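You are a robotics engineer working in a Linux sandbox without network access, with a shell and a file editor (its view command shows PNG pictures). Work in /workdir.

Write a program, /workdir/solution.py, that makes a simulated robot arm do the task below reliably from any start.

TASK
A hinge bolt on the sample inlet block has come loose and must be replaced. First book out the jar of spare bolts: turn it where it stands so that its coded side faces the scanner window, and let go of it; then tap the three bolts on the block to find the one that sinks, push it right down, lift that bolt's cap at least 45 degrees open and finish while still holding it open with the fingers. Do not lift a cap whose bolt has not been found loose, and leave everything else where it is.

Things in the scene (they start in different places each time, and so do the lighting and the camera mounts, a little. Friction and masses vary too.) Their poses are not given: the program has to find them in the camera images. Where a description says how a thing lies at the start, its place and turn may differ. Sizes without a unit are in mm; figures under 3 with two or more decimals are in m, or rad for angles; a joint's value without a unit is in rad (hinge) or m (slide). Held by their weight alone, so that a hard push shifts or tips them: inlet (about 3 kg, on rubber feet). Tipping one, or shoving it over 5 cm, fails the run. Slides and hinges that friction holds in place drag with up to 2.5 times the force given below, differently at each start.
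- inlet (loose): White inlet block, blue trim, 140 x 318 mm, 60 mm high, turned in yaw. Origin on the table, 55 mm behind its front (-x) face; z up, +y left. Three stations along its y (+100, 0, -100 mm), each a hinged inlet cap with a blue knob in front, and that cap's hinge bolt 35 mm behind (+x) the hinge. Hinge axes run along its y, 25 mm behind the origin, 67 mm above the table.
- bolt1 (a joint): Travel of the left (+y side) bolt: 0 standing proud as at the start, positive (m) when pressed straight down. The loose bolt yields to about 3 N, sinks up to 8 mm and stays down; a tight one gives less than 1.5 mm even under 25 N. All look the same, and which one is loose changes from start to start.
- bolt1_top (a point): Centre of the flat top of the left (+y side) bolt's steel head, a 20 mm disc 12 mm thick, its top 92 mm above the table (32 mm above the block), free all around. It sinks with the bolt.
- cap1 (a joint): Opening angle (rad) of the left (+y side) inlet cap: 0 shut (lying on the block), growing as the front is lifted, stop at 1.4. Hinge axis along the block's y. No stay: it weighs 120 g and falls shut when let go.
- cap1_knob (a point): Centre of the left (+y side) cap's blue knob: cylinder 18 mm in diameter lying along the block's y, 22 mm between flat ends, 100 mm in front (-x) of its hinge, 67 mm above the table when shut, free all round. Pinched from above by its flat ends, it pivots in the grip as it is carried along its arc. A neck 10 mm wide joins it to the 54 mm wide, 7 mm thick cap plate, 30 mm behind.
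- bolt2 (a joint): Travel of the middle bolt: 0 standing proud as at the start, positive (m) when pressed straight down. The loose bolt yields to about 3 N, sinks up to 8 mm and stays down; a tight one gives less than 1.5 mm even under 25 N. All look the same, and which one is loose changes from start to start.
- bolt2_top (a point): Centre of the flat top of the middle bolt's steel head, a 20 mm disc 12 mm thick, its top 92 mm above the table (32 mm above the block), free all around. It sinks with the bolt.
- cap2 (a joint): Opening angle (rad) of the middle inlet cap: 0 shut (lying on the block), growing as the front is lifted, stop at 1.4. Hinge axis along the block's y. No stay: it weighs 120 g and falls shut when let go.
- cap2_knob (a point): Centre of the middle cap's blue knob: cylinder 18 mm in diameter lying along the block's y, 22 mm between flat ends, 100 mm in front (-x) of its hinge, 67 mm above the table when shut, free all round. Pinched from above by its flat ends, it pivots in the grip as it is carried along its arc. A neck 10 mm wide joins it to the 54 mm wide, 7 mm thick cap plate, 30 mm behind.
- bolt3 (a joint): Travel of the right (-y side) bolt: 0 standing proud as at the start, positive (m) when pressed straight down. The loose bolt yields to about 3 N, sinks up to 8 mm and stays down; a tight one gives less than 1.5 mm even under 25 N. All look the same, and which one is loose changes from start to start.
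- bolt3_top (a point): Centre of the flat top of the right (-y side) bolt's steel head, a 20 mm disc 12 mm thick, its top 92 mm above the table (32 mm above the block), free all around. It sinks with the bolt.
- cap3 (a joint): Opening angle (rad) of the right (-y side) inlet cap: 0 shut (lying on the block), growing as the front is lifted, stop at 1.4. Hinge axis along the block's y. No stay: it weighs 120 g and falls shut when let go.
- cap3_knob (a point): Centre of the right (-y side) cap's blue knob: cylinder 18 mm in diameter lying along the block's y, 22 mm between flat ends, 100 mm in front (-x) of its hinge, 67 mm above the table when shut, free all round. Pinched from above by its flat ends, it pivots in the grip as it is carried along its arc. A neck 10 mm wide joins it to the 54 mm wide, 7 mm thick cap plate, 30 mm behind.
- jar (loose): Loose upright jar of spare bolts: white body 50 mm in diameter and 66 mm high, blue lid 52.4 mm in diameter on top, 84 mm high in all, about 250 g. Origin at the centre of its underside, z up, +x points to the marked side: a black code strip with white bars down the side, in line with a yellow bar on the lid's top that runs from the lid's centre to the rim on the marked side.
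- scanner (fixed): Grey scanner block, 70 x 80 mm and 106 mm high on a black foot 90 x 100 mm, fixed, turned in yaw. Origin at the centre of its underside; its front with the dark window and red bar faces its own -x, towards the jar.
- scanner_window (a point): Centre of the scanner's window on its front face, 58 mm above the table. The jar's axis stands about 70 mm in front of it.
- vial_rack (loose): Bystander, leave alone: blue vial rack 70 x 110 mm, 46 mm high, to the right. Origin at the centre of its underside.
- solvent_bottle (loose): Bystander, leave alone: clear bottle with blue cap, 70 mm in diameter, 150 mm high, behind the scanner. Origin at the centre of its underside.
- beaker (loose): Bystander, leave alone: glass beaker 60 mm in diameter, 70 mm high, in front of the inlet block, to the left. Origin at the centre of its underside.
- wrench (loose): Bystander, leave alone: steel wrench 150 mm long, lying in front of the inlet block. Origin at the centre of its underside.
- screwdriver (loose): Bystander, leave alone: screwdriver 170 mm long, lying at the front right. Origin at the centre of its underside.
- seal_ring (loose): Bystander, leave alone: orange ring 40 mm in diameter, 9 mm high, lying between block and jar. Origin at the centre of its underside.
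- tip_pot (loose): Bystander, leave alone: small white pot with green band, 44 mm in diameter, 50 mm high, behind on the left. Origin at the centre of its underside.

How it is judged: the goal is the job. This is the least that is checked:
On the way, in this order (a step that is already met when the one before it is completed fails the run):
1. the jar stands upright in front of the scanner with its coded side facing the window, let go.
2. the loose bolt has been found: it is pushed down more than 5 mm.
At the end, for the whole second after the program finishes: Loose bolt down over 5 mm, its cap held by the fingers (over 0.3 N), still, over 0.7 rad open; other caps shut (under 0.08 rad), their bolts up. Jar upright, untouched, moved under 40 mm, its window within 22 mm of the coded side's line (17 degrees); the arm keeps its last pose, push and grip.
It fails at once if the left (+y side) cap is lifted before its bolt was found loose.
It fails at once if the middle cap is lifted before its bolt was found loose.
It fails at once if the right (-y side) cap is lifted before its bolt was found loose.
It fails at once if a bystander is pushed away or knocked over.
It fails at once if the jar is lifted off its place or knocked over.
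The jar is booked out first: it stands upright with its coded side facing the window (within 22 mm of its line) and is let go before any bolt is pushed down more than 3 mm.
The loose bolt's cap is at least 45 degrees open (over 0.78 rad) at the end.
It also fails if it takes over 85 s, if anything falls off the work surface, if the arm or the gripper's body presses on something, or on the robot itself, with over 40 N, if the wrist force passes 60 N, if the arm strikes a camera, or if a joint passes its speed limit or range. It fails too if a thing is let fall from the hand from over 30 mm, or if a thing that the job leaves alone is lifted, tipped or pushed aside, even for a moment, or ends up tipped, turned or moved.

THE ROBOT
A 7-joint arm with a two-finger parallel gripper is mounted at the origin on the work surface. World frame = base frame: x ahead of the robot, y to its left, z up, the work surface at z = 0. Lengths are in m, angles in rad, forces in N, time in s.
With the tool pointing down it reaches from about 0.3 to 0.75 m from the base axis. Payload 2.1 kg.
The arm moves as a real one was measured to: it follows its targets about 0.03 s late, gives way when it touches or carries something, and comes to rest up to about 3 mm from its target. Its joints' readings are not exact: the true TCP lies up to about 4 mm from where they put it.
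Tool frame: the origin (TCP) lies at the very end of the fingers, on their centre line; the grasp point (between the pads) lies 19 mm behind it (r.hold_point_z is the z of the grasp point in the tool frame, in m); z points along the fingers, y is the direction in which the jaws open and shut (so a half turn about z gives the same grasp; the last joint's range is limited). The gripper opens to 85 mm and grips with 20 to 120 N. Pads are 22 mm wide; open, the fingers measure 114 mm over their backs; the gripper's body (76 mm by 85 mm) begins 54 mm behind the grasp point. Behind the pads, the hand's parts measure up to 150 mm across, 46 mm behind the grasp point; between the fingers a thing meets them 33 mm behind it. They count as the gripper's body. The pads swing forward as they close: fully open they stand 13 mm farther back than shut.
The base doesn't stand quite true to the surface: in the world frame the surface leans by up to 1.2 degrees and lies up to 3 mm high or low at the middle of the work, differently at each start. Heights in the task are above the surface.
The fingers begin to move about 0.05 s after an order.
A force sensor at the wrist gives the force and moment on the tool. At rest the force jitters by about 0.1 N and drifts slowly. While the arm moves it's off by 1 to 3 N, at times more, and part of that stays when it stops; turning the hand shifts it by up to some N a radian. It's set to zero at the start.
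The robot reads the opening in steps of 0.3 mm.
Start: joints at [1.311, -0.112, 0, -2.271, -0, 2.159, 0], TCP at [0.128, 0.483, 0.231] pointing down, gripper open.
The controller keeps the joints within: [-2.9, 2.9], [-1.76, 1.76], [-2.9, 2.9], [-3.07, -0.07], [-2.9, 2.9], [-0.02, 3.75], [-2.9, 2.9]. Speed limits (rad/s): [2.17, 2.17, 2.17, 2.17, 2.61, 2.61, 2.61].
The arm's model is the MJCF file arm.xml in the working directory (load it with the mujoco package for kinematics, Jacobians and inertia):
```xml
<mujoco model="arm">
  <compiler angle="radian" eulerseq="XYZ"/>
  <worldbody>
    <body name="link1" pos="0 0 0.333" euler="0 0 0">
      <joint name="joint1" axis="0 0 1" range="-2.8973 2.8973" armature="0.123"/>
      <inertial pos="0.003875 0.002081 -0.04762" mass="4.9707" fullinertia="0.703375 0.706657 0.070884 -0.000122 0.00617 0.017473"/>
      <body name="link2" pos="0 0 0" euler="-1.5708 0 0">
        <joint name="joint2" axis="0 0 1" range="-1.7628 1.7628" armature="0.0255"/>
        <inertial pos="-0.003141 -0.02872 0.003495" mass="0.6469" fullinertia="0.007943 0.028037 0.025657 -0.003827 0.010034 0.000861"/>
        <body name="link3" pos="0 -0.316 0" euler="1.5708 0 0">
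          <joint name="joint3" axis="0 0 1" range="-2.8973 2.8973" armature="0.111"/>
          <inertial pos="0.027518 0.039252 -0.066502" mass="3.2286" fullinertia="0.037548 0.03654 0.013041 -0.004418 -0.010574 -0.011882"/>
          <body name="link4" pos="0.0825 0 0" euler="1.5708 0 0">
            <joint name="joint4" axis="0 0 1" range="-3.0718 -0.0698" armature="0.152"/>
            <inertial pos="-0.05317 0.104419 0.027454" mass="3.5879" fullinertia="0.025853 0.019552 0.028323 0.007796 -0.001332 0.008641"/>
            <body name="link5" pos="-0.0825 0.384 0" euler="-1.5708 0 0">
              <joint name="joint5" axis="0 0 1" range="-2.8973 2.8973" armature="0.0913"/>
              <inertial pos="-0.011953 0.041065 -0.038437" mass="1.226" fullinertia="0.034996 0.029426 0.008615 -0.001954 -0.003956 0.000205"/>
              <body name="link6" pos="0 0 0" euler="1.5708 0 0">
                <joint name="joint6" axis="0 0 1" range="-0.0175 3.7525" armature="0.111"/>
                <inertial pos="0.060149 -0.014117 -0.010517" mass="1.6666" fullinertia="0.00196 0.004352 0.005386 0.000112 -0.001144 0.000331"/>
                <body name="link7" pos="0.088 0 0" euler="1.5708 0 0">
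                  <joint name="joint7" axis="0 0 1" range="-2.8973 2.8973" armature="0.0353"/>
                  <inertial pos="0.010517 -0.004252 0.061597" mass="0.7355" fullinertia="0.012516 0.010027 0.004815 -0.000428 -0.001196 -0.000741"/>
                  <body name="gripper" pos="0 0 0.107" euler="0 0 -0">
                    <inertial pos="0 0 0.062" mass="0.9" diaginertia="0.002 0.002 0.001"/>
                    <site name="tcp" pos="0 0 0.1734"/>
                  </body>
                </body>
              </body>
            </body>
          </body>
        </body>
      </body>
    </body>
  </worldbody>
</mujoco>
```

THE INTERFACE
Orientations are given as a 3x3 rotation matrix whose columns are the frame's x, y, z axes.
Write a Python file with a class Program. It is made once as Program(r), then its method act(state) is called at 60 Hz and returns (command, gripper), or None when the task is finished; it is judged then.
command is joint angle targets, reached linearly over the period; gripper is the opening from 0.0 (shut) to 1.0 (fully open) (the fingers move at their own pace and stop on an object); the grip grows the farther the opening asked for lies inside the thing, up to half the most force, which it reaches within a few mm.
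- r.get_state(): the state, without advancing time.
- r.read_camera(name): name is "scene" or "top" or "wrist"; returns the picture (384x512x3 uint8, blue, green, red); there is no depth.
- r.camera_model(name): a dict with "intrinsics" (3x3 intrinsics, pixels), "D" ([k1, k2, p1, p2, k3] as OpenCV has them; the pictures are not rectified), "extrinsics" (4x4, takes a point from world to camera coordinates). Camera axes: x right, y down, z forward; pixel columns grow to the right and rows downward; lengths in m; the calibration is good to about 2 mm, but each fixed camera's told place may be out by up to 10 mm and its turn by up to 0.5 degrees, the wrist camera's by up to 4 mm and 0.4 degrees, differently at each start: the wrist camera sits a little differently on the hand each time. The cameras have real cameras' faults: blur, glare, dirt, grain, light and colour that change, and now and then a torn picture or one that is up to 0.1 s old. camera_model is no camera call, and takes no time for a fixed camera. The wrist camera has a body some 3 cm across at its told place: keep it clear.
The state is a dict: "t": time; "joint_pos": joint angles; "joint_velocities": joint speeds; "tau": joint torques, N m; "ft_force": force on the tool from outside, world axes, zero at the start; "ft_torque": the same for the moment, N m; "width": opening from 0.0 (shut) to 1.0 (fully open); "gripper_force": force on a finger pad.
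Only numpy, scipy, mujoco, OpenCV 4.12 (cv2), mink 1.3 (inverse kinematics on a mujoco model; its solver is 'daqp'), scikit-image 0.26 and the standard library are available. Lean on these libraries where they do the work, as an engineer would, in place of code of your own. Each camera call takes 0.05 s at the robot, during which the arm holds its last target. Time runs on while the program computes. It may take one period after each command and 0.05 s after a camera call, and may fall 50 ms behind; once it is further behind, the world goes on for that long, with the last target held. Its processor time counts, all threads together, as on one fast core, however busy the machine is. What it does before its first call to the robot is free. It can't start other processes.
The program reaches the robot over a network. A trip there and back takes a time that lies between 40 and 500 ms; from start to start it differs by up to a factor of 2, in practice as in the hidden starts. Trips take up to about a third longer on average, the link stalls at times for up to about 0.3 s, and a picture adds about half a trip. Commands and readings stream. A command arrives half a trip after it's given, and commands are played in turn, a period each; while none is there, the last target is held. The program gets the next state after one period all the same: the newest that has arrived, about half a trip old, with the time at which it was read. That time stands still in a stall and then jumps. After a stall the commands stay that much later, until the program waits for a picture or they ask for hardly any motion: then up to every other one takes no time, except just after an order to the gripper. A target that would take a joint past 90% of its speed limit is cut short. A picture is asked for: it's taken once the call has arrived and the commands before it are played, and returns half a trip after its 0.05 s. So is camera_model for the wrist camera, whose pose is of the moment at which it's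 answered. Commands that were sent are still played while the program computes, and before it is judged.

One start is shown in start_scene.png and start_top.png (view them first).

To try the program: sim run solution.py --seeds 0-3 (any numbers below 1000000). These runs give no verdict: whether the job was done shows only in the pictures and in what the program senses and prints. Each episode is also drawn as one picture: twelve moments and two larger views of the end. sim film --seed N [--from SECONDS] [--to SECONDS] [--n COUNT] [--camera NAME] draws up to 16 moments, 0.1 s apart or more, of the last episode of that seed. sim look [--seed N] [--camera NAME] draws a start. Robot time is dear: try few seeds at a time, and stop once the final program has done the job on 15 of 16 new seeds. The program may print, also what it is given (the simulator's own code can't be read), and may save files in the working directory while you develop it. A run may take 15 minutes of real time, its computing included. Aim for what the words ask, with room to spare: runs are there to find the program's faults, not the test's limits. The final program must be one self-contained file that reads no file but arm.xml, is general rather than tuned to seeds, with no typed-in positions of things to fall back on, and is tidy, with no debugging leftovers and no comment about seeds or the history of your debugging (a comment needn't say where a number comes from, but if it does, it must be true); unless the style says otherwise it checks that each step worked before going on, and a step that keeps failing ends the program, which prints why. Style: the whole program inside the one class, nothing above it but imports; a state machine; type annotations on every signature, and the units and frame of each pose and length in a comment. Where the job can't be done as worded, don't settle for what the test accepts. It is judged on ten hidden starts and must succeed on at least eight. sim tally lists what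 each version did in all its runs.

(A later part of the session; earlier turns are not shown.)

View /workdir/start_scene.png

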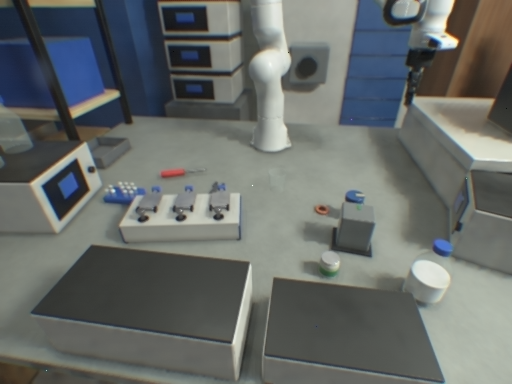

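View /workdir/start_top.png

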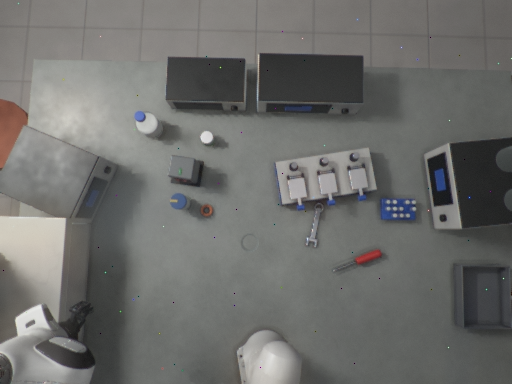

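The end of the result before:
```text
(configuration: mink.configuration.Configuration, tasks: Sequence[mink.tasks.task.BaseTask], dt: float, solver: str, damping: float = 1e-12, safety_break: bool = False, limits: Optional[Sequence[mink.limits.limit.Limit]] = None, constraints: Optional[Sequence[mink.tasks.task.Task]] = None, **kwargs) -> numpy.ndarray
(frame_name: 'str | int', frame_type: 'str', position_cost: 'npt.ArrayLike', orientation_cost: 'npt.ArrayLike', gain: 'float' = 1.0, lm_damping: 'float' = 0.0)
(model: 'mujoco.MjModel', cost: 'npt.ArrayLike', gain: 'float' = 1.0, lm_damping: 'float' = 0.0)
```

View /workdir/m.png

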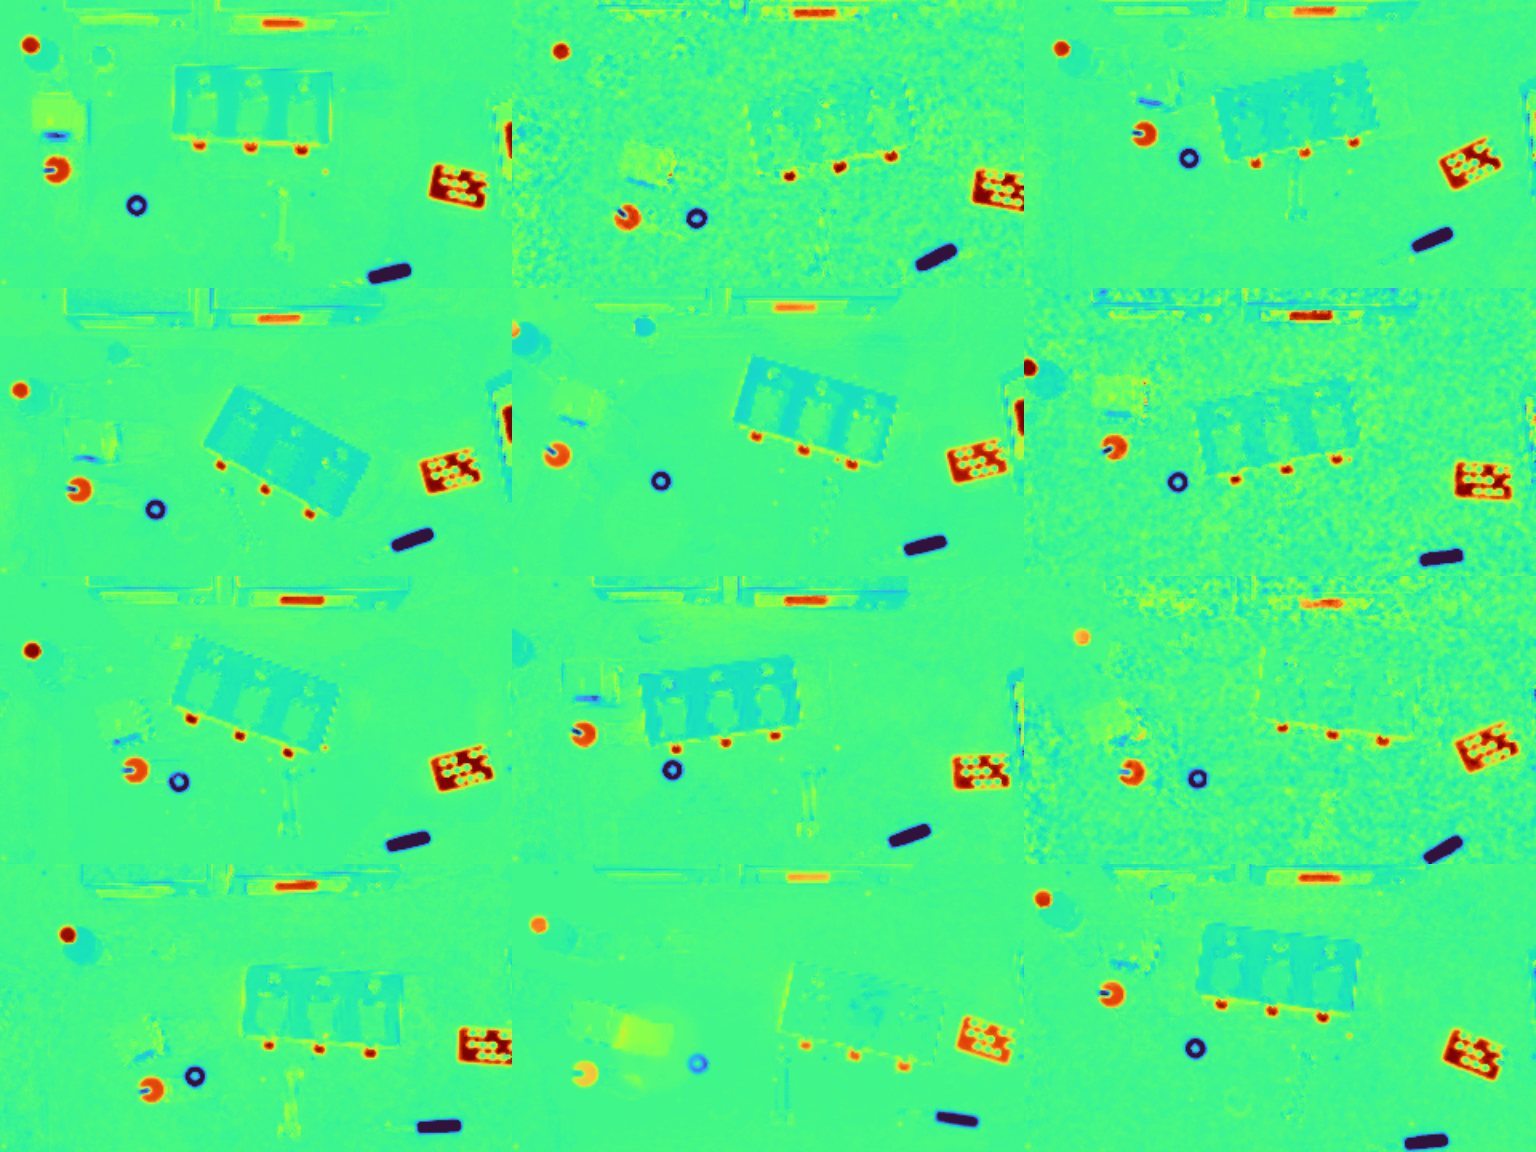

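```bash
cd /workdir; cat > dev/p1.py <<'E'
import itertools, pickle
import cv2, mink, mujoco, numpy as np
from scipy.spatial.transform import Rotation
from skimage.feature import peak_local_max
class Program:
    def __init__(s,r):
        cv2.setNumThreads(1)
        np.set_printoptions(precision=4,suppress=True)
        s.r=r; s.m=mujoco.MjModel.from_xml_path('arm.xml'); s.d=mujoco.MjData(s.m)
        s.cfg=mink.Configuration(s.m)
        s.task=mink.FrameTask('tcp','site',1.0,0.5); s.post=mink.PostureTask(s.m,[0,0,0.03,0,0,0,0]); s.post.set_target(np.zeros(7))
        s.lim=[mink.ConfigurationLimit(s.m)]
        s.st=r.get_state(); s.q=s.st['joint_pos'].copy(); s.g=1.0
        T=s.fk(s.q); s.p=T[:3,3].copy(); s.yaw=np.arctan2(T[1,0],T[0,0])
        s.shots=[]; s.log=[]; s.gen=s.run()
    def fk(s,q):
        s.d.qpos[:]=q; mujoco.mj_kinematics(s.m,s.d)
        T=np.eye(4); T[:3,:3]=s.d.site_xmat[0].reshape(3,3); T[:3,3]=s.d.site_xpos[0]; return T
    def ik(s,p,yaw):
        R=Rotation.from_euler('xz',[np.pi,yaw]).as_matrix()
        s.task.set_target(mink.SE3.from_rotation_and_translation(mink.SO3.from_matrix(R),p))
        s.cfg.update(s.q)
        for _ in range(2):
            s.cfg.integrate_inplace(mink.solve_ik(s.cfg,[s.task,s.post],1.0,'daqp',1e-6,limits=s.lim),1.0)
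        s.q=s.cfg.q.copy(); s.p=p.copy(); s.yaw=yaw
    def move(s,p,yaw,v=0.3):
        p=np.array(p,float); p0,y0=s.p,s.yaw
        n=int(60*max(0.4,1.5*np.linalg.norm(p-p0)/v,1.5*abs(yaw-y0)/1.5))
        for i in range(1,n+1):
            u=i/n; u=u*u*(3-2*u); s.ik(p0+u*(p-p0),y0+u*(yaw-y0)); yield
    def wait(s,t):
        for _ in range(int(t*60)): yield
    def shot(s,n,tag):
        img=s.r.read_camera(n); c=s.r.camera_model(n); st=s.r.get_state()
        T=s.fk(st['joint_pos'])
        s.shots.append(dict(tag=tag,img=img,cam=c,T=T,st=st,p=s.p.copy()))
        if n=='wrist': print(tag,round(st['t'],2),'err',(T[:3,3]-s.p)*1e3,'mount',(np.linalg.inv(T)@np.linalg.inv(c['extrinsics']))[:3,3]*1e3,st['ft_force'])
        return img,c
    def plane(s,f,c,ctr,half,z,res):
        a=np.arange(-half,half,res); X,Y=np.meshgrid(a+ctr[0],a+ctr[1],indexing='ij')
        P=np.stack([X,Y,np.full_like(X,z)],-1); E=c['extrinsics']
        uv=cv2.projectPoints(P.reshape(-1,3),cv2.Rodrigues(E[:3,:3])[0],E[:3,3],c['intrinsics'],np.array(c['D']))[0].reshape(*X.shape,2).astype(np.float32)
        return cv2.remap(f,uv,None,cv2.INTER_LINEAR),P
    def run(s):
        img,c=s.shot('top','top'); s.shot('scene','scene')
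        f=cv2.medianBlur(img,3).astype(np.float32); b=(f[...,0]-f[...,2])/(f[...,0]+f[...,2]+20)
        B,P=s.plane(b,c,(0.5,0.05),0.45,0.075,0.003); B-=np.median(B)
        G=lambda x,k:cv2.GaussianBlur(x,(0,0),k)
        D=G(B,2)-G(B,5); pk=peak_local_max(D,4,num_peaks=60); pts=P[pk[:,0],pk[:,1]]; val=D[pk[:,0],pk[:,1]]
        best=(-1,)
        for i,j in itertools.combinations(range(len(pk)),2):
            if abs(np.linalg.norm(pts[i]-pts[j])-.2)<.01:
                dd=np.linalg.norm(pts-(pts[i]+pts[j])/2,axis=1); k=dd.argmin()
                if dd[k]<.006: best=max(best,(min(val[[i,j,k]]),i,j,k))
        _,i,j,k=best
        if pts[i,1]<pts[j,1]: i,j=j,i
        d=pts[i]-pts[j]; yaw=np.arctan2(-d[0],d[1]); kn=pts[k]
        a=np.arange(-15,16)*3.; R=np.hypot(*np.meshgrid(a,a))
        K=(R<26)/(R<26).sum()-((R>30)&(R<45))/((R>30)&(R<45)).sum()
        ring=((R>15)&(R<25)).astype(np.float32)
        S=cv2.filter2D(B,-1,ring/ring.sum()-((R>30)&(R<45))/((R>30)&(R<45)).sum())
        S[(P[...,1]<kn[1]+.1)|(np.hypot(P[...,0],P[...,1])>.72)|(P[...,1]>.45)]=0
        jar=P[np.unravel_index(S.argmax(),S.shape)]
        print('knob',kn,yaw,'jar',jar)
        u=lambda y:np.array([np.cos(y),np.sin(y),0]); Z=np.array([0,0,1.])
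        jar=jar*[1,1,0]; kn=kn*[1,1,0]
        yield from s.move(s.p+[0.02,-0.03,0.04],s.yaw)
        for tag,p,y in [('j0',jar-.09*u(0)+.2*Z,0),('j1',jar-.02*u(0)+.17*Z,0),('j2',jar+.15*Z,0.0),('j3',jar+.15*Z,1.5),('j4',jar+.2*Z,-1.2),
              ('k0',kn+.02*u(yaw)+.2*Z,yaw),('k1',kn+.05*u(yaw)+.2*Z,yaw+1.57),('k2',kn+.05*u(yaw)+.2*Z,yaw-1.57),('k3',kn+.13*Z,yaw),('k4',kn+.135*u(yaw)+.13*Z,yaw)]:
            if tag=='k3': s.g=0.45
            if tag=='k4': s.g=0.0
            yield from s.move(p,y); yield from s.wait(.4); s.shot('wrist',tag)
        pickle.dump((s.shots,s.log),open('dev/d_%d.pkl'%int(abs(c['extrinsics'][0,3])*1e6),'wb'))
    def act(s,st):
        s.st=st
        try: next(s.gen)
        except StopIteration: return None
        s.log.append((st,s.q.copy()))
        return s.q,s.g
E
sim run dev/p1.py --seeds 2; sim run dev/p1.py --seeds 11; sim run dev/p1.py --seeds 9; ls -t dev
```

```text
seed 2: ran (26.65 s, 0.08 s of it while the program computed)
  peaks (forces smoothed over 0.04 s; joint_speed as a share of its limit): {'wrist_N': 4.16, 'joint_speed': 0.64}
  printed:
    knob [ 0.494 -0.133  0.075] 0.1973955598498805 jar [0.398 0.281 0.075]
    j0 3.16 err [-0.5853 -0.3736 -0.4163] mount [ -83.1181   14.9925 -143.2502] [-0.256  -0.3542  0.1031]
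    j1 4.43 err [-0.941  -0.3809 -0.4695] mount [ -83.1172   14.9948 -143.2502] [-0.2701 -0.3815  0.1635]
    j2 5.71 err [ 0.1228 -0.4275 -0.2924] mount [ -83.119    14.993  -143.2494] [-0.4112 -0.3061  0.2959]
    j3 8.12 err [-0.1172 -0.0861 -0.2935] mount [ -83.1235   14.993  -143.2517] [-0.004   0.2134 -0.0434]
    j4 11.7 err [ 0.4429  0.0865 -1.0919] mount [ -83.1155   14.9898 -143.2502] [-0.6005 -0.0142  0.0158]
    k0 14.71 err [-0.3496 -0.1305 -0.9105] mount [ -83.1208   14.9933 -143.2508] [-0.0881 -0.105  -0.0158]
    k1 17.21 err [-0.6424 -0.5112 -0.6074] mount [ -83.1216   14.99   -143.2511] [ 0.0497  0.119  -0.0377]
    k2 21.21 err [-0.6034  0.0308 -0.502 ] mount [ -83.1186   14.9912 -143.2489] [-0.7116  0.0185  0.0487]
    k3 23.65 err [-0.5283  0.1986 -0.7407] mount [ -83.1213   14.9929 -143.251 ] [-0.2597 -0.1609  0.383 ]
    k4 25.27 err [ 0.3745 -0.2419 -1.0192] mount [ -83.121    14.992  -143.2506] [-0.3227 -0.3724  0.244 ]
seed 2 drawn, picture: /workdir/pics/film_2_2.png
1 run
seed 11: ran (25.3 s, 0.08 s of it while the program computed)
  peaks (forces smoothed over 0.04 s; joint_speed as a share of its limit): {'wrist_N': 4.57, 'joint_speed': 0.58}
  printed:
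    knob [ 0.422 -0.172  0.075] -0.21535769969773805 jar [0.386 0.365 0.075]
    j0 2.86 err [-0.5109 -0.3026 -0.42  ] mount [ -83.1156   14.9935 -143.2492] [-0.2856  0.2093  0.1942]
    j1 3.98 err [-0.5987 -0.6304 -0.5709] mount [ -83.1165   14.9936 -143.2488] [-0.2294  0.2227 -0.0077]
    j2 5.09 err [-0.0448 -0.2711 -0.2211] mount [ -83.1175   14.9938 -143.2471] [-0.4405  0.4404 -0.0561]
    j3 7.32 err [-0.1477 -0.1628 -0.2222] mount [ -83.1212   14.9942 -143.2491] [-0.0512 -0.0601 -0.1294]
    j4 10.73 err [ 0.4621  0.1519 -1.0894] mount [ -83.115    14.9902 -143.2476] [0.0822 0.67   0.2507]
    k0 14.15 err [-0.1104 -0.2395 -1.3157] mount [ -83.1184   14.9948 -143.2487] [-0.442   0.3176 -0.0461]
    k1 16.43 err [-0.7488 -0.3043 -0.6237] mount [ -83.1228   14.9904 -143.2506] [-0.1226 -0.2602  0.2768]
    k2 20.27 err [-0.5887 -0.0323 -0.4597] mount [ -83.1134   14.9917 -143.2488] [ 0.0618  0.4716 -0.0172]
    k3 22.57 err [-0.4263  0.4516 -0.6733] mount [ -83.1189   14.9953 -143.2493] [-0.4136  0.5029  0.1336]
    k4 23.95 err [-0.187  -0.2373 -0.3874] mount [ -83.1185   14.9929 -143.2482] [-0.4543  0.6258  0.0332]
seed 11 drawn, picture: /workdir/pics/film_3_11.png
1 run
seed 9: ran (24.74 s, 0.08 s of it while the program computed)
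  peaks (forces smoothed over 0.04 s; joint_speed as a share of its limit): {'wrist_N': 4.66, 'joint_speed': 0.61}
  printed:
    knob [ 0.539 -0.106  0.075] -0.12062366858010272 jar [0.458 0.287 0.075]
    j0 2.98 err [-0.7037 -0.2884 -0.7733] mount [ -83.1185   14.9974 -143.2549] [-0.9078 -0.3941 -0.1826]
    j1 4.09 err [-0.6235 -0.298  -0.6589] mount [ -83.1195   14.9969 -143.2558] [-0.4101 -0.4566 -0.2047]
    j2 5.22 err [-0.1625 -0.4928 -0.2948] mount [ -83.12     14.9972 -143.2547] [-0.6291 -0.5038 -0.1037]
    j3 7.43 err [-0.3016 -0.2691 -0.2937] mount [ -83.124    14.9966 -143.255 ] [-0.1379 -0.1716 -0.1488]
    j4 10.84 err [ 0.4933  0.0406 -1.1202] mount [ -83.1194   14.9943 -143.2547] [-1.1724 -0.0944 -0.2805]
    k0 13.59 err [-0.3254  0.0165 -0.863 ] mount [ -83.121    14.9969 -143.2561] [-0.8065 -0.8327 -0.3294]
    k1 15.88 err [-0.6573 -0.2391 -0.6845] mount [ -83.1239   14.9944 -143.2568] [-0.004  -0.1898 -0.208 ]
    k2 19.72 err [-0.5665 -0.194  -0.4862] mount [ -83.1215   14.9955 -143.2546] [-1.1744 -0.1008 -0.2752]
    k3 22.0 err [-0.0733  0.0465 -0.6197] mount [ -83.1213   14.9969 -143.2559] [-0.7246 -0.4248 -0.2433]
    k4 23.39 err [-0.1701 -0.6936 -0.6029] mount [ -83.1215   14.9954 -143.2553] [-0.7217 -0.6318 -0.323 ]
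seed 9 drawn, picture: /workdir/pics/film_4_9.png
1 run
d_27126.pkl
d_38689.pkl
d_46611.pkl
p1.py
coarse.py
p0.py
```

```bash
cd /workdir; mv dev/d_27126.pkl dev/s9.pkl; mv dev/d_38689.pkl dev/s11.pkl; mv dev/d_46611.pkl dev/s2.pkl; python -c "
import cv2,numpy as np,pickle
for s in (2,11,9):
  S,_=pickle.load(open(f'dev/s{s}.pkl','rb')); I=[x['img'] for x in S]
  cv2.imwrite(f'm{s}.png',np.vstack([np.hstack(I[k:k+3]) for k in (0,3,6,9)]))"
```

View /workdir/m2.png

View /workdir/m11.png

View /workdir/m9.png

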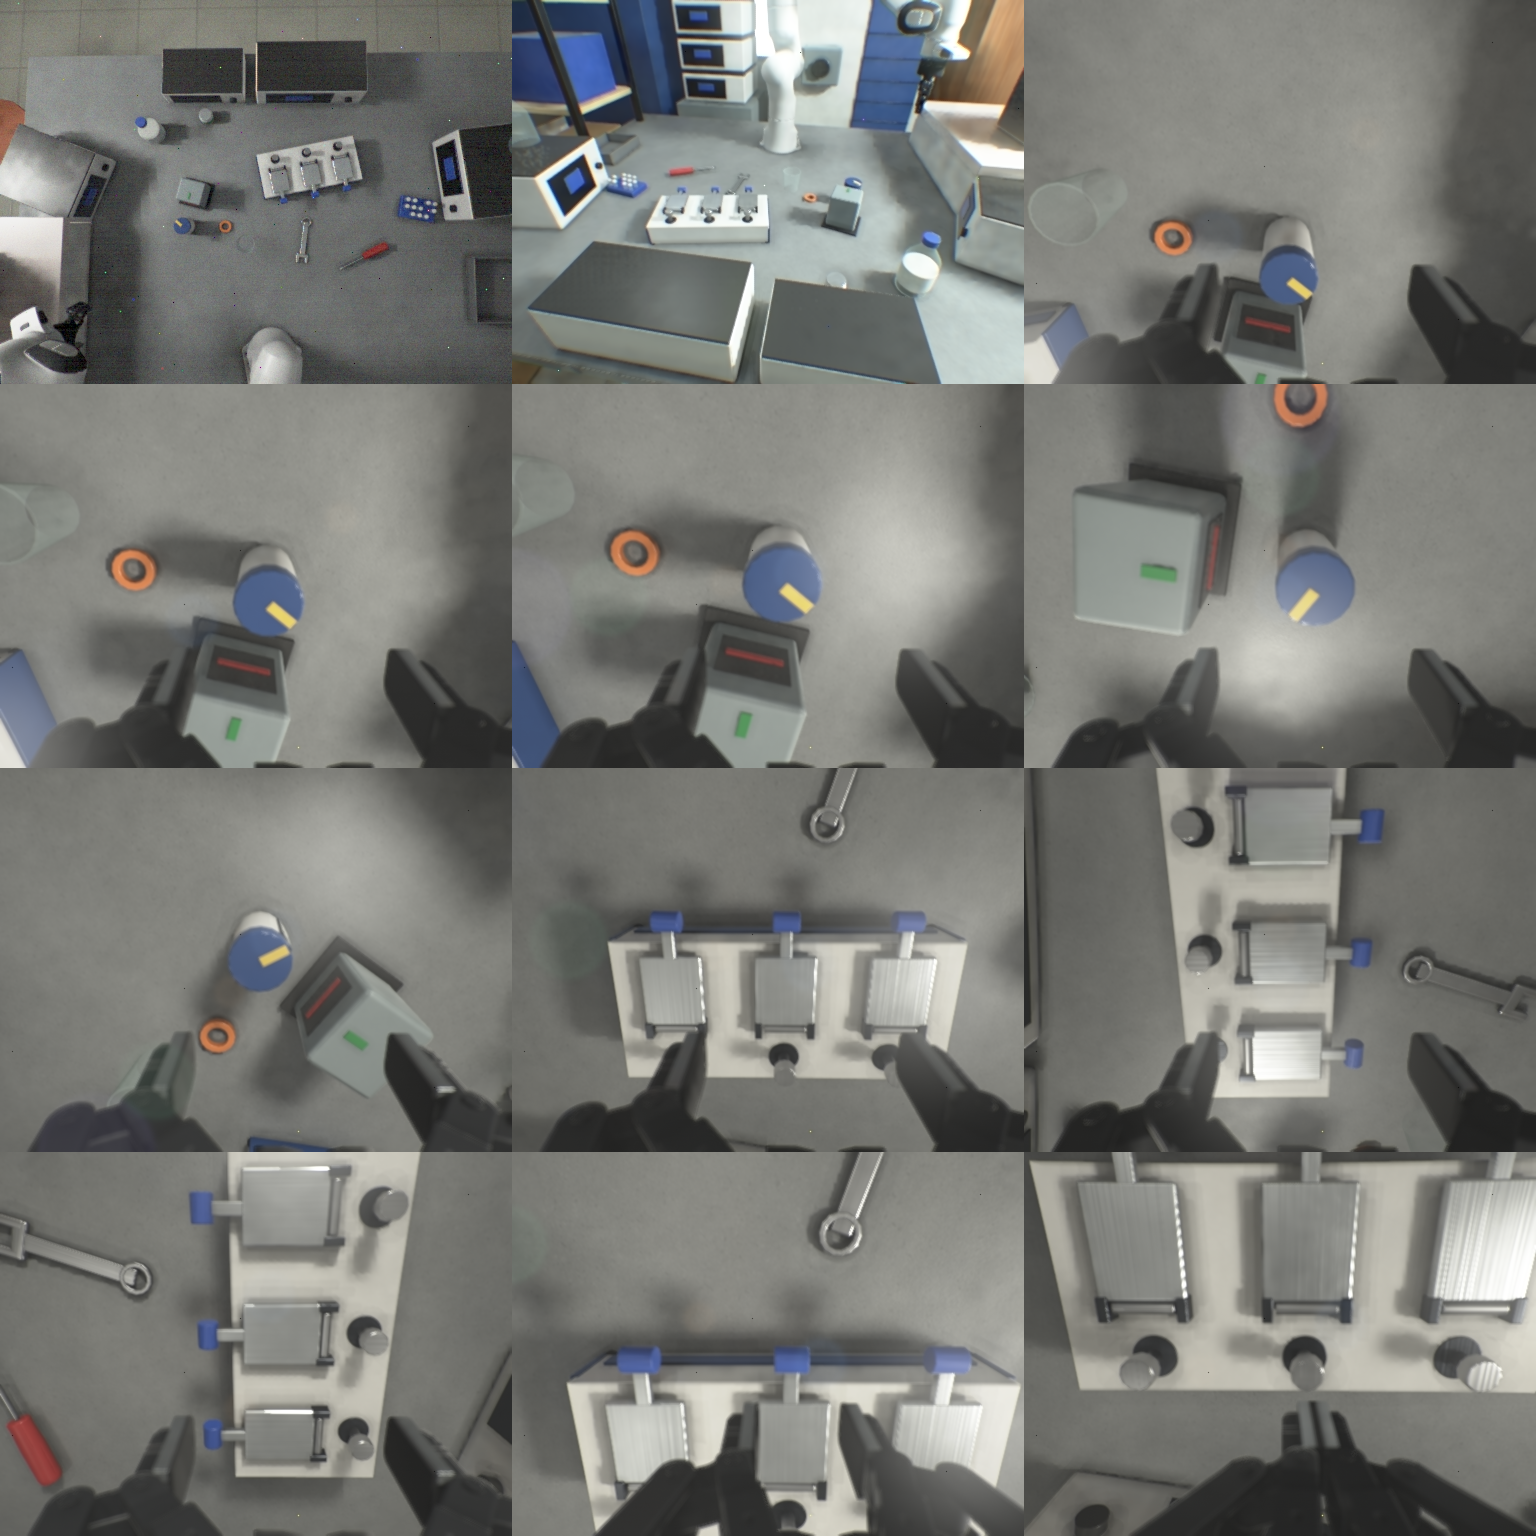

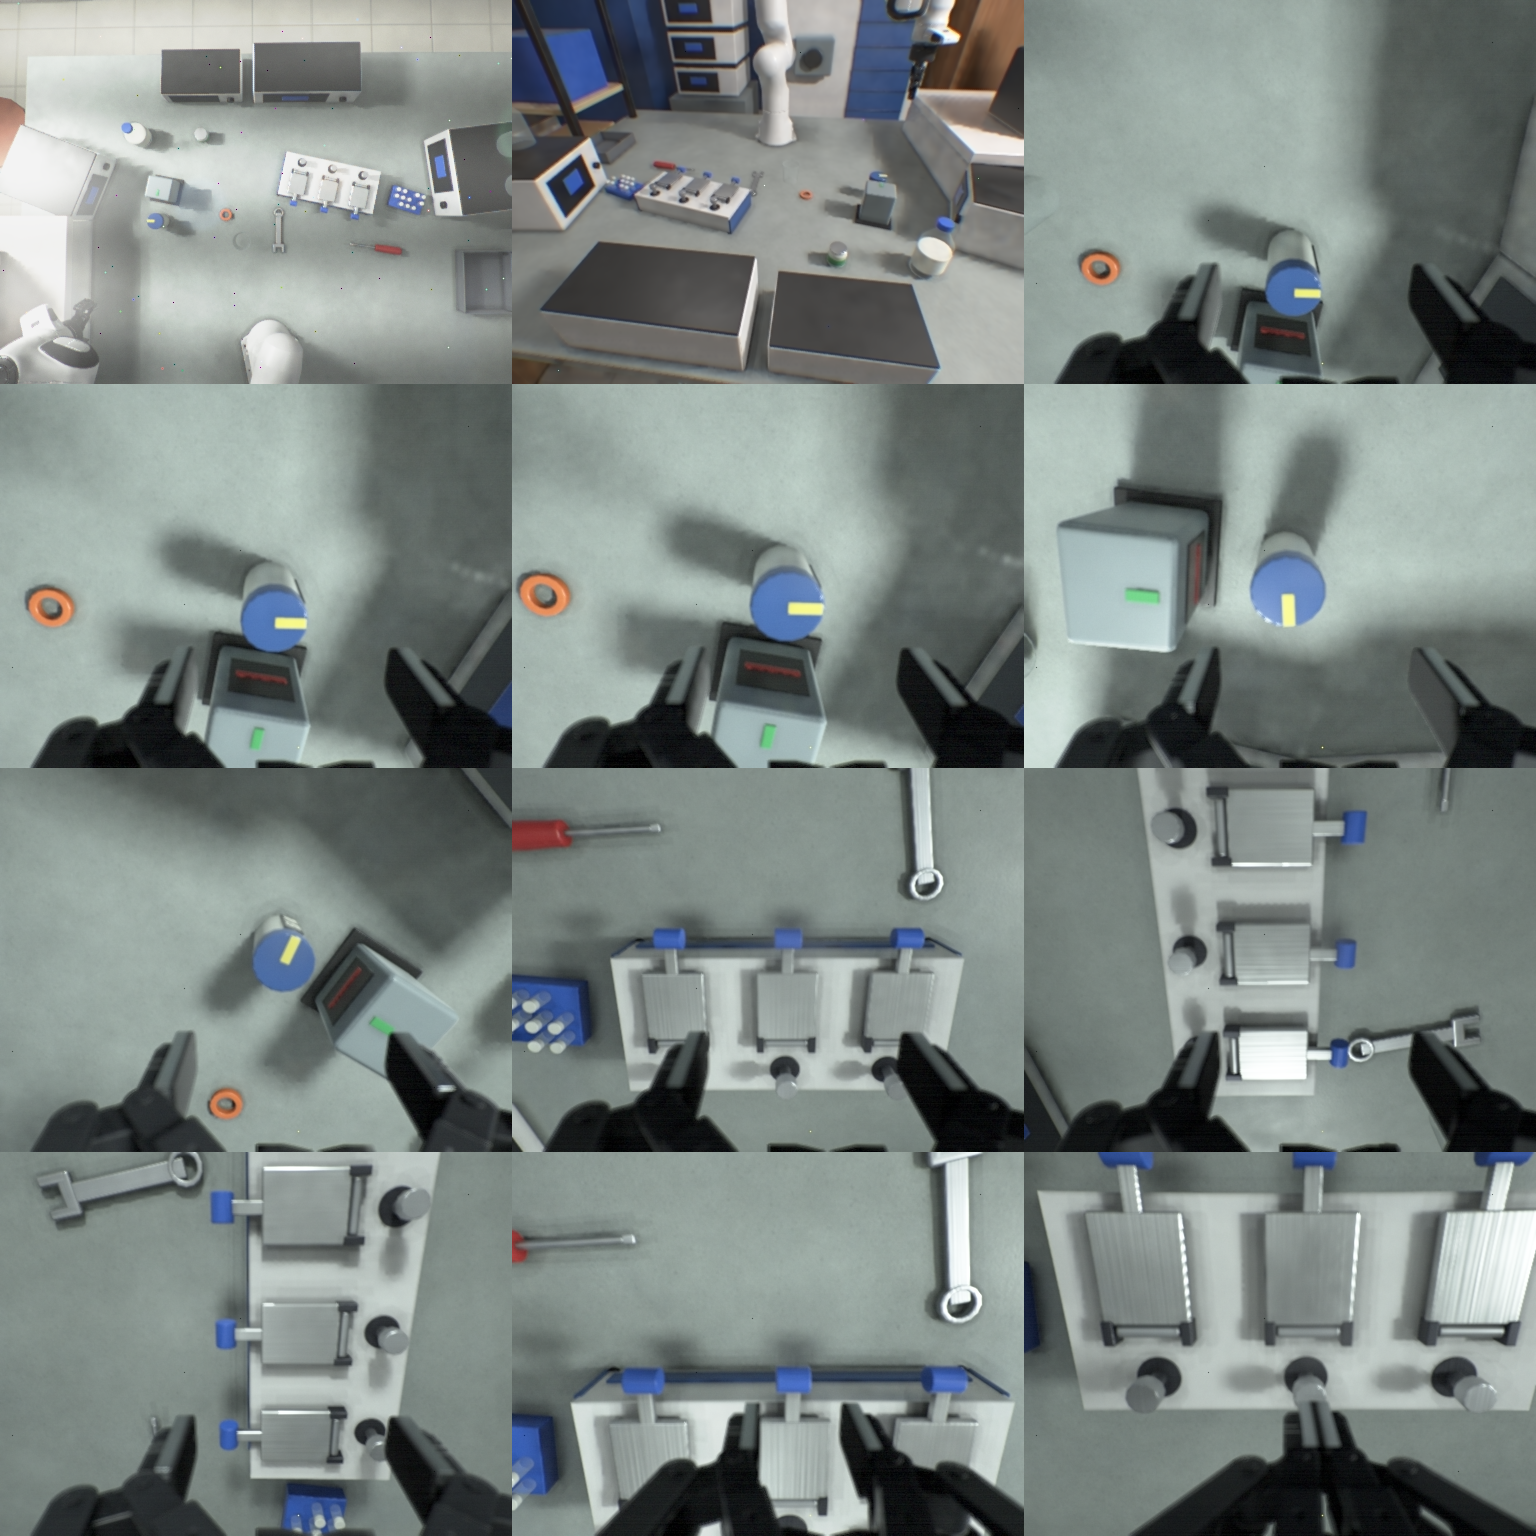

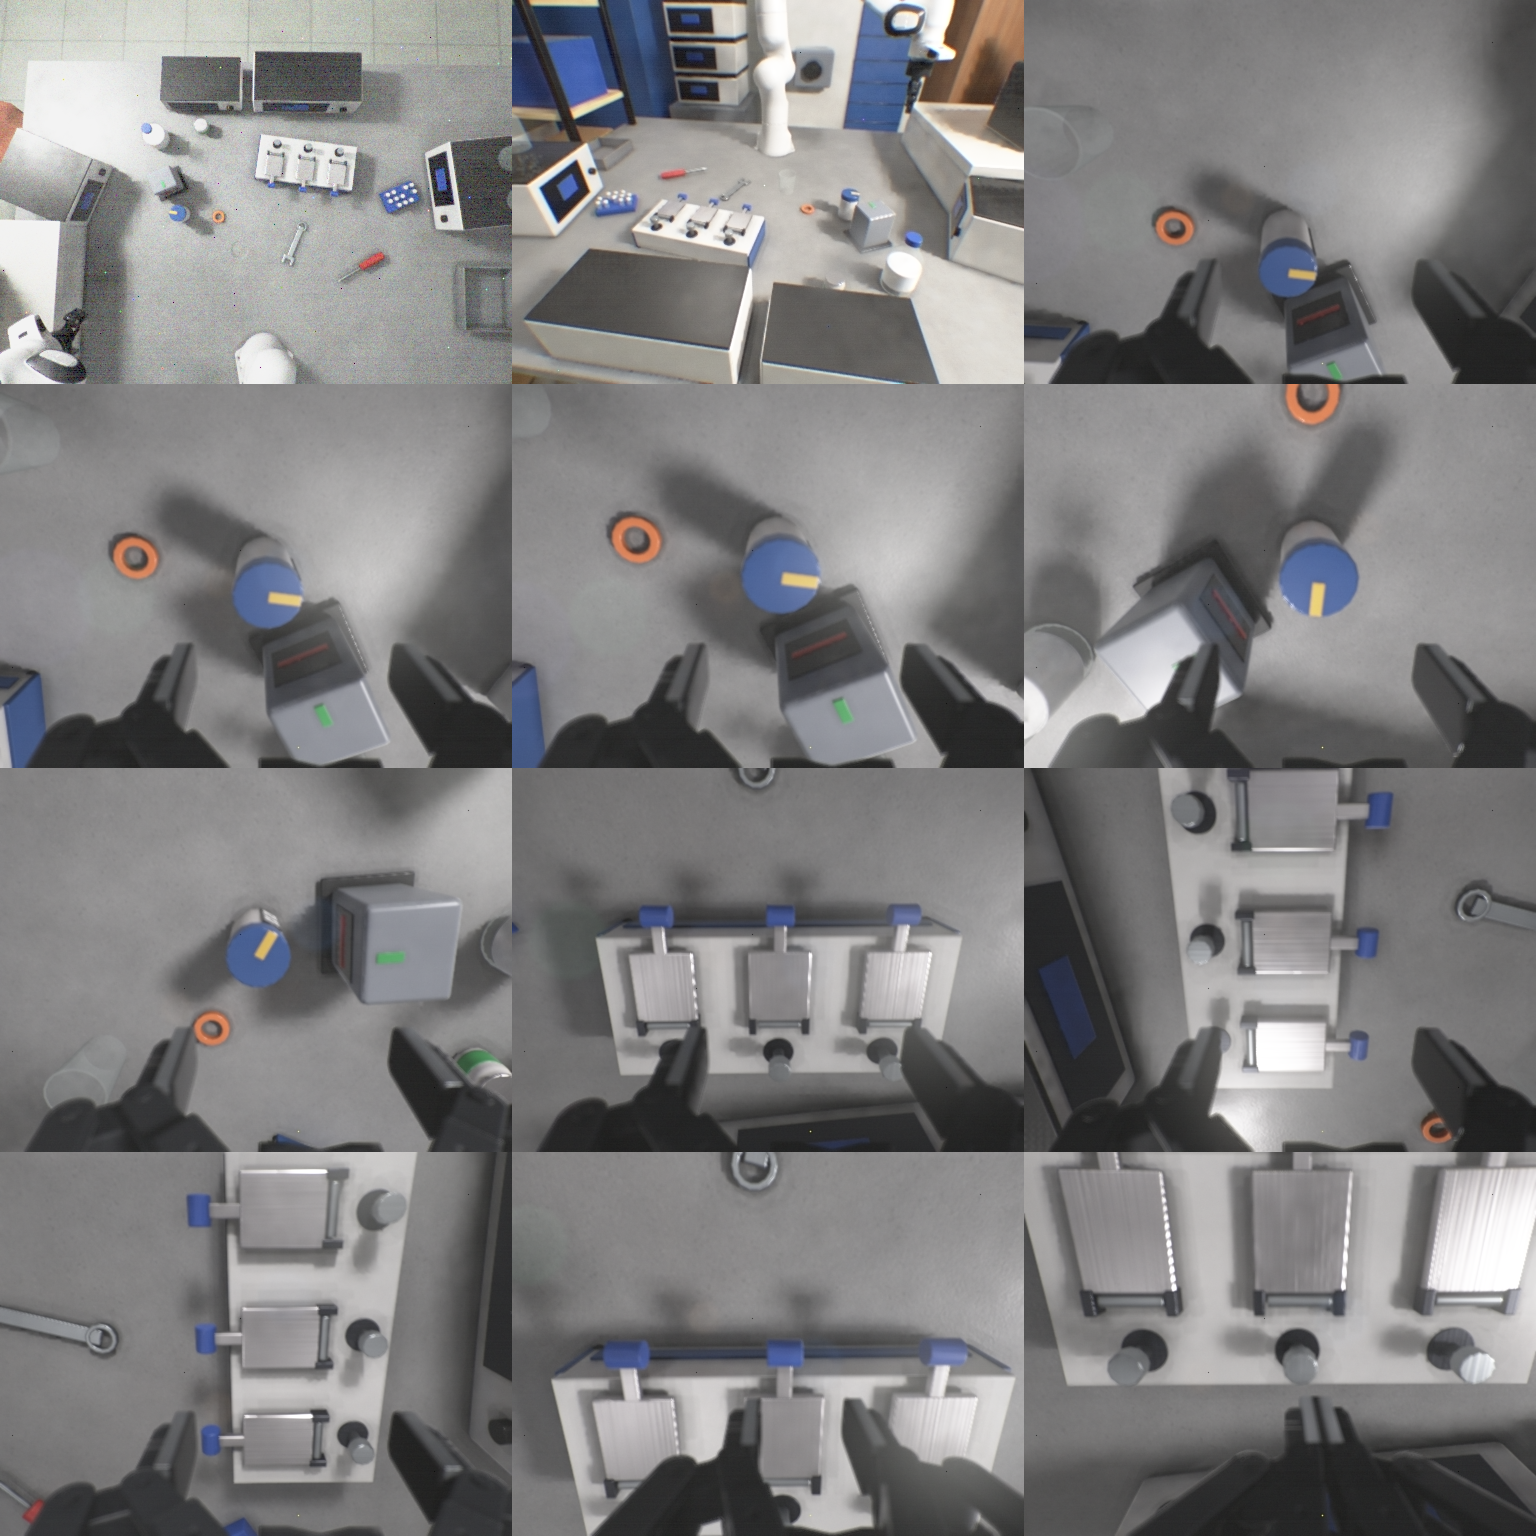

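```bash
cd /workdir; cat > solution.py <<'E'
import itertools
from collections.abc import Callable, Generator
from typing import Any, NamedTuple

import cv2
import mink
import mujoco
import numpy as np
from scipy.optimize import least_squares
from scipy.spatial.transform import Rotation
from skimage.feature import peak_local_max


class Program:
    """Books out the jar, finds and sinks the loose bolt, and holds that bolt's cap open.

    A state machine: each state is a generator that sets the targets, yields once per control
    period and returns the next state's name. A state whose check fails raises StepFailed and is
    entered again; after MAX_TRIES failures the program ends and prints why.

    Units are m, rad, N and s. Positions are in the world (base) frame unless a comment says
    otherwise. The tool always points down, so its pose is the TCP's position and a yaw: the
    heading of the tool's x axis about world z. The jaws close across that heading.
    """

    class StepFailed(Exception):
        """A state's check did not pass."""

    class View(NamedTuple):
        image: np.ndarray  # BGR, float32
        intrinsics: np.ndarray  # 3x3, pixels
        distortion: np.ndarray  # OpenCV coefficients
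        pose: np.ndarray  # 4x4, camera frame to world, m

    class Spot(NamedTuple):
        centre: np.ndarray  # m, world, on the level plane in which it was sought
        length: float  # m, long axis of the equivalent ellipse
        width: float  # m, short axis of the equivalent ellipse
        heading: float  # rad, world yaw of the long axis, up to a half turn
        contrast: float  # peak of the colour index

    Steps = Generator[None, None, Any]
    Sighting = tuple[View, np.ndarray]  # a view and the points seen in it (n x 3, m, world)

    RATE = 60  # Hz
    MAX_TRIES = 3
    UP = np.array([0.0, 0.0, 1.0])  # world

    # The things. Heights are in m above the table, sizes in m.
    LID_DIAMETER = 0.0524
    LID_TOP_Z = 0.084
    LID_MID_Z = 0.075
    WINDOW_Z = 0.058
    WINDOW_RANGE = 0.070  # from the jar's axis
    KNOB_Z = 0.067
    KNOB_LENGTH = 0.022
    STATION_PITCH = 0.100
    # Offsets from a shut cap's knob, m, block frame.
    KNOB_TO_HINGE = 0.100  # along x
    KNOB_TO_BOLT_TOP = np.array([0.135, 0.0, 0.025])

    # The hand.
    STROKE = 0.085  # m, full opening
    TRAVEL_Z = 0.20  # m, world, TCP height that clears everything between jar and block
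    JAR_VIEW_Z = 0.15  # m, world, TCP height for pictures of the jar
    JAR_GRIP_DEPTH = 0.022  # m, TCP below the lid's top
    KNOB_GRIP_DEPTH = 0.014  # m, TCP below the knob's centre
    TAP_FORCE = 12.0  # N
    PUSH_FORCE = 18.0  # N
    BUMP_FORCE = 15.0  # N, stops a move that should touch nothing
    PRESS_SPEED = 0.015  # m/s
    PRESS_LEAD = 0.006  # m, most that the target may lie below the measured TCP in a press

    # What counts as done.
    JAR_TOLERANCE = np.radians(6.0)
    MIN_SINK = 0.006  # m
    CAP_ANGLE = np.radians(60.0)
    MIN_CAP_ANGLE = np.radians(52.0)

    def __init__(self, r: Any) -> None:
        cv2.setNumThreads(1)
        self.r = r
        model = mujoco.MjModel.from_xml_path("arm.xml")
        self.kinematics = mink.Configuration(model)
        self.tcp_task = mink.FrameTask("tcp", "site", position_cost=1.0, orientation_cost=0.5)
        self.elbow_task = mink.PostureTask(model, cost=[0, 0, 0.03, 0, 0, 0, 0])
        self.elbow_task.set_target(np.zeros(model.nq))
        self.limits = [mink.ConfigurationLimit(model)]

        self.cameras = {name: r.camera_model(name) for name in ("top", "wrist")}
        self.state = r.get_state()
        tool = self.tool_pose()  # 4x4, tool frame to world, m
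        # 4x4, wrist camera frame to tool frame, m
        self.mount = np.linalg.inv(self.cameras["wrist"]["extrinsics"] @ tool)

        self.joints = np.array(self.state["joint_pos"])  # rad, commanded
        self.target = tool[:3, 3].copy()  # m, world, commanded TCP
        self.yaw = self.heading_of(tool[:3, 0])  # rad, world, commanded
        self.opening = self.STROKE  # m, commanded

        self.lid = np.zeros(3)  # m, world, centre of the jar's lid
        self.mark_yaw = 0.0  # rad, world, heading of the jar's coded side
        self.window_yaw = 0.0  # rad, world, heading from the jar's axis to the window
        self.jar_turns = 0
        self.knobs = np.zeros((3, 3))  # m, world, left to right, caps shut
        self.block_yaw = 0.0  # rad, world
        self.bolt_z = np.zeros(3)  # m, world, TCP height with each bolt pressed
        self.loose = 0  # index of the loose bolt, once found

        self.states: dict[str, Callable[[int], Program.Steps]] = {
            "survey": self.survey,
            "locate_jar": self.locate_jar,
            "turn_jar": self.turn_jar,
            "locate_block": self.locate_block,
            "tap_bolts": self.tap_bolts,
            "push_bolt": self.push_bolt,
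            "grip_knob": self.grip_knob,
            "lift_cap": self.lift_cap,
        }
        self.machine = self.run()

    def act(self, state: dict[str, Any]) -> tuple[np.ndarray, float] | None:
        self.state = state
        try:
            next(self.machine)
        except StopIteration:
            return None
        return self.joints, self.opening / self.STROKE

    def run(self) -> Steps:
        """Steps through the states, giving each the number of its failures so far."""
        failures = dict.fromkeys(self.states, 0)
        name = "survey"
        while name != "done":
            try:
                name = yield from self.states[name](failures[name])
            except self.StepFailed as reason:
                failures[name] += 1
                print(f"{name} failed: {reason}")
                if failures[name] >= self.MAX_TRIES:
                    print(f"giving up: {name} failed {self.MAX_TRIES} times")
                    return

    # ---------------------------------------------------------------- states

    def survey(self, failures: int) -> Steps:
        """Finds jar and block roughly with the top camera."""
        yield from self.wait(0.3 * failures)
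        view = self.look("top")
        centre = np.array([0.5, 0.0, self.LID_MID_Z])  # m, world, middle of the arm's reach
        spots = self.find_spots(view, "blue", centre, 0.55, 0.002)
        self.lid = self.pick_lid(spots)
        self.knobs = self.pick_knob_row(spots)
        across = self.knobs[0] - self.knobs[2]
        self.block_yaw = self.heading_of(across) - np.pi / 2
        return "locate_jar"

    def locate_jar(self, failures: int) -> Steps:
        """Measures the lid, its mark and the scanner's window with the wrist camera."""
        self.opening = self.STROKE
        shift = 0.3 * failures  # rad, a fresh viewpoint escapes glare and dirt
        sightings = []
        for yaw in (self.window_yaw + 1.3 - shift, self.window_yaw - shift):
            place = self.at_height(self.lid, self.JAR_VIEW_Z) + 0.025 * self.ahead(yaw)
            yield from self.travel(place, yaw)
            view = yield from self.look_from_wrist()
            spots = self.find_spots(view, "blue", self.lid, 0.075, 0.001)
            sightings.append((view, self.pick_lid(spots)[None]))
        self.lid = self.triangulate(sightings, self.LID_MID_Z)[0]
        self.mark_yaw, self.window_yaw = self.read_jar(view)
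        return "turn_jar"

    def turn_jar(self, failures: int) -> Steps:
        """Turns the jar by its lid where it stands, lets go and checks it from above."""
        turn = self.wrap(self.window_yaw - self.mark_yaw)
        # The turn is centred on the window's heading, which keeps the fingers beside the scanner.
        yaw = self.window_yaw - turn / 2
        above = self.at_height(self.lid, self.JAR_VIEW_Z)
        grip = self.lid + (self.LID_TOP_Z - self.LID_MID_Z - self.JAR_GRIP_DEPTH) * self.UP
        clear = self.LID_DIAMETER + 0.022  # m, opening
        self.opening = clear
        yield from self.move(above, yaw)
        try:
            yield from self.approach(grip)
            yield from self.grasp(self.LID_DIAMETER)
            yield from self.move(self.target, yaw + turn, turn_speed=1.0)
            yield from self.wait(0.2)
        finally:
            self.opening = clear
        yield from self.wait(0.6)
        yield from self.move(above, speed=0.2)
        return "check_jar"
E
echo
```

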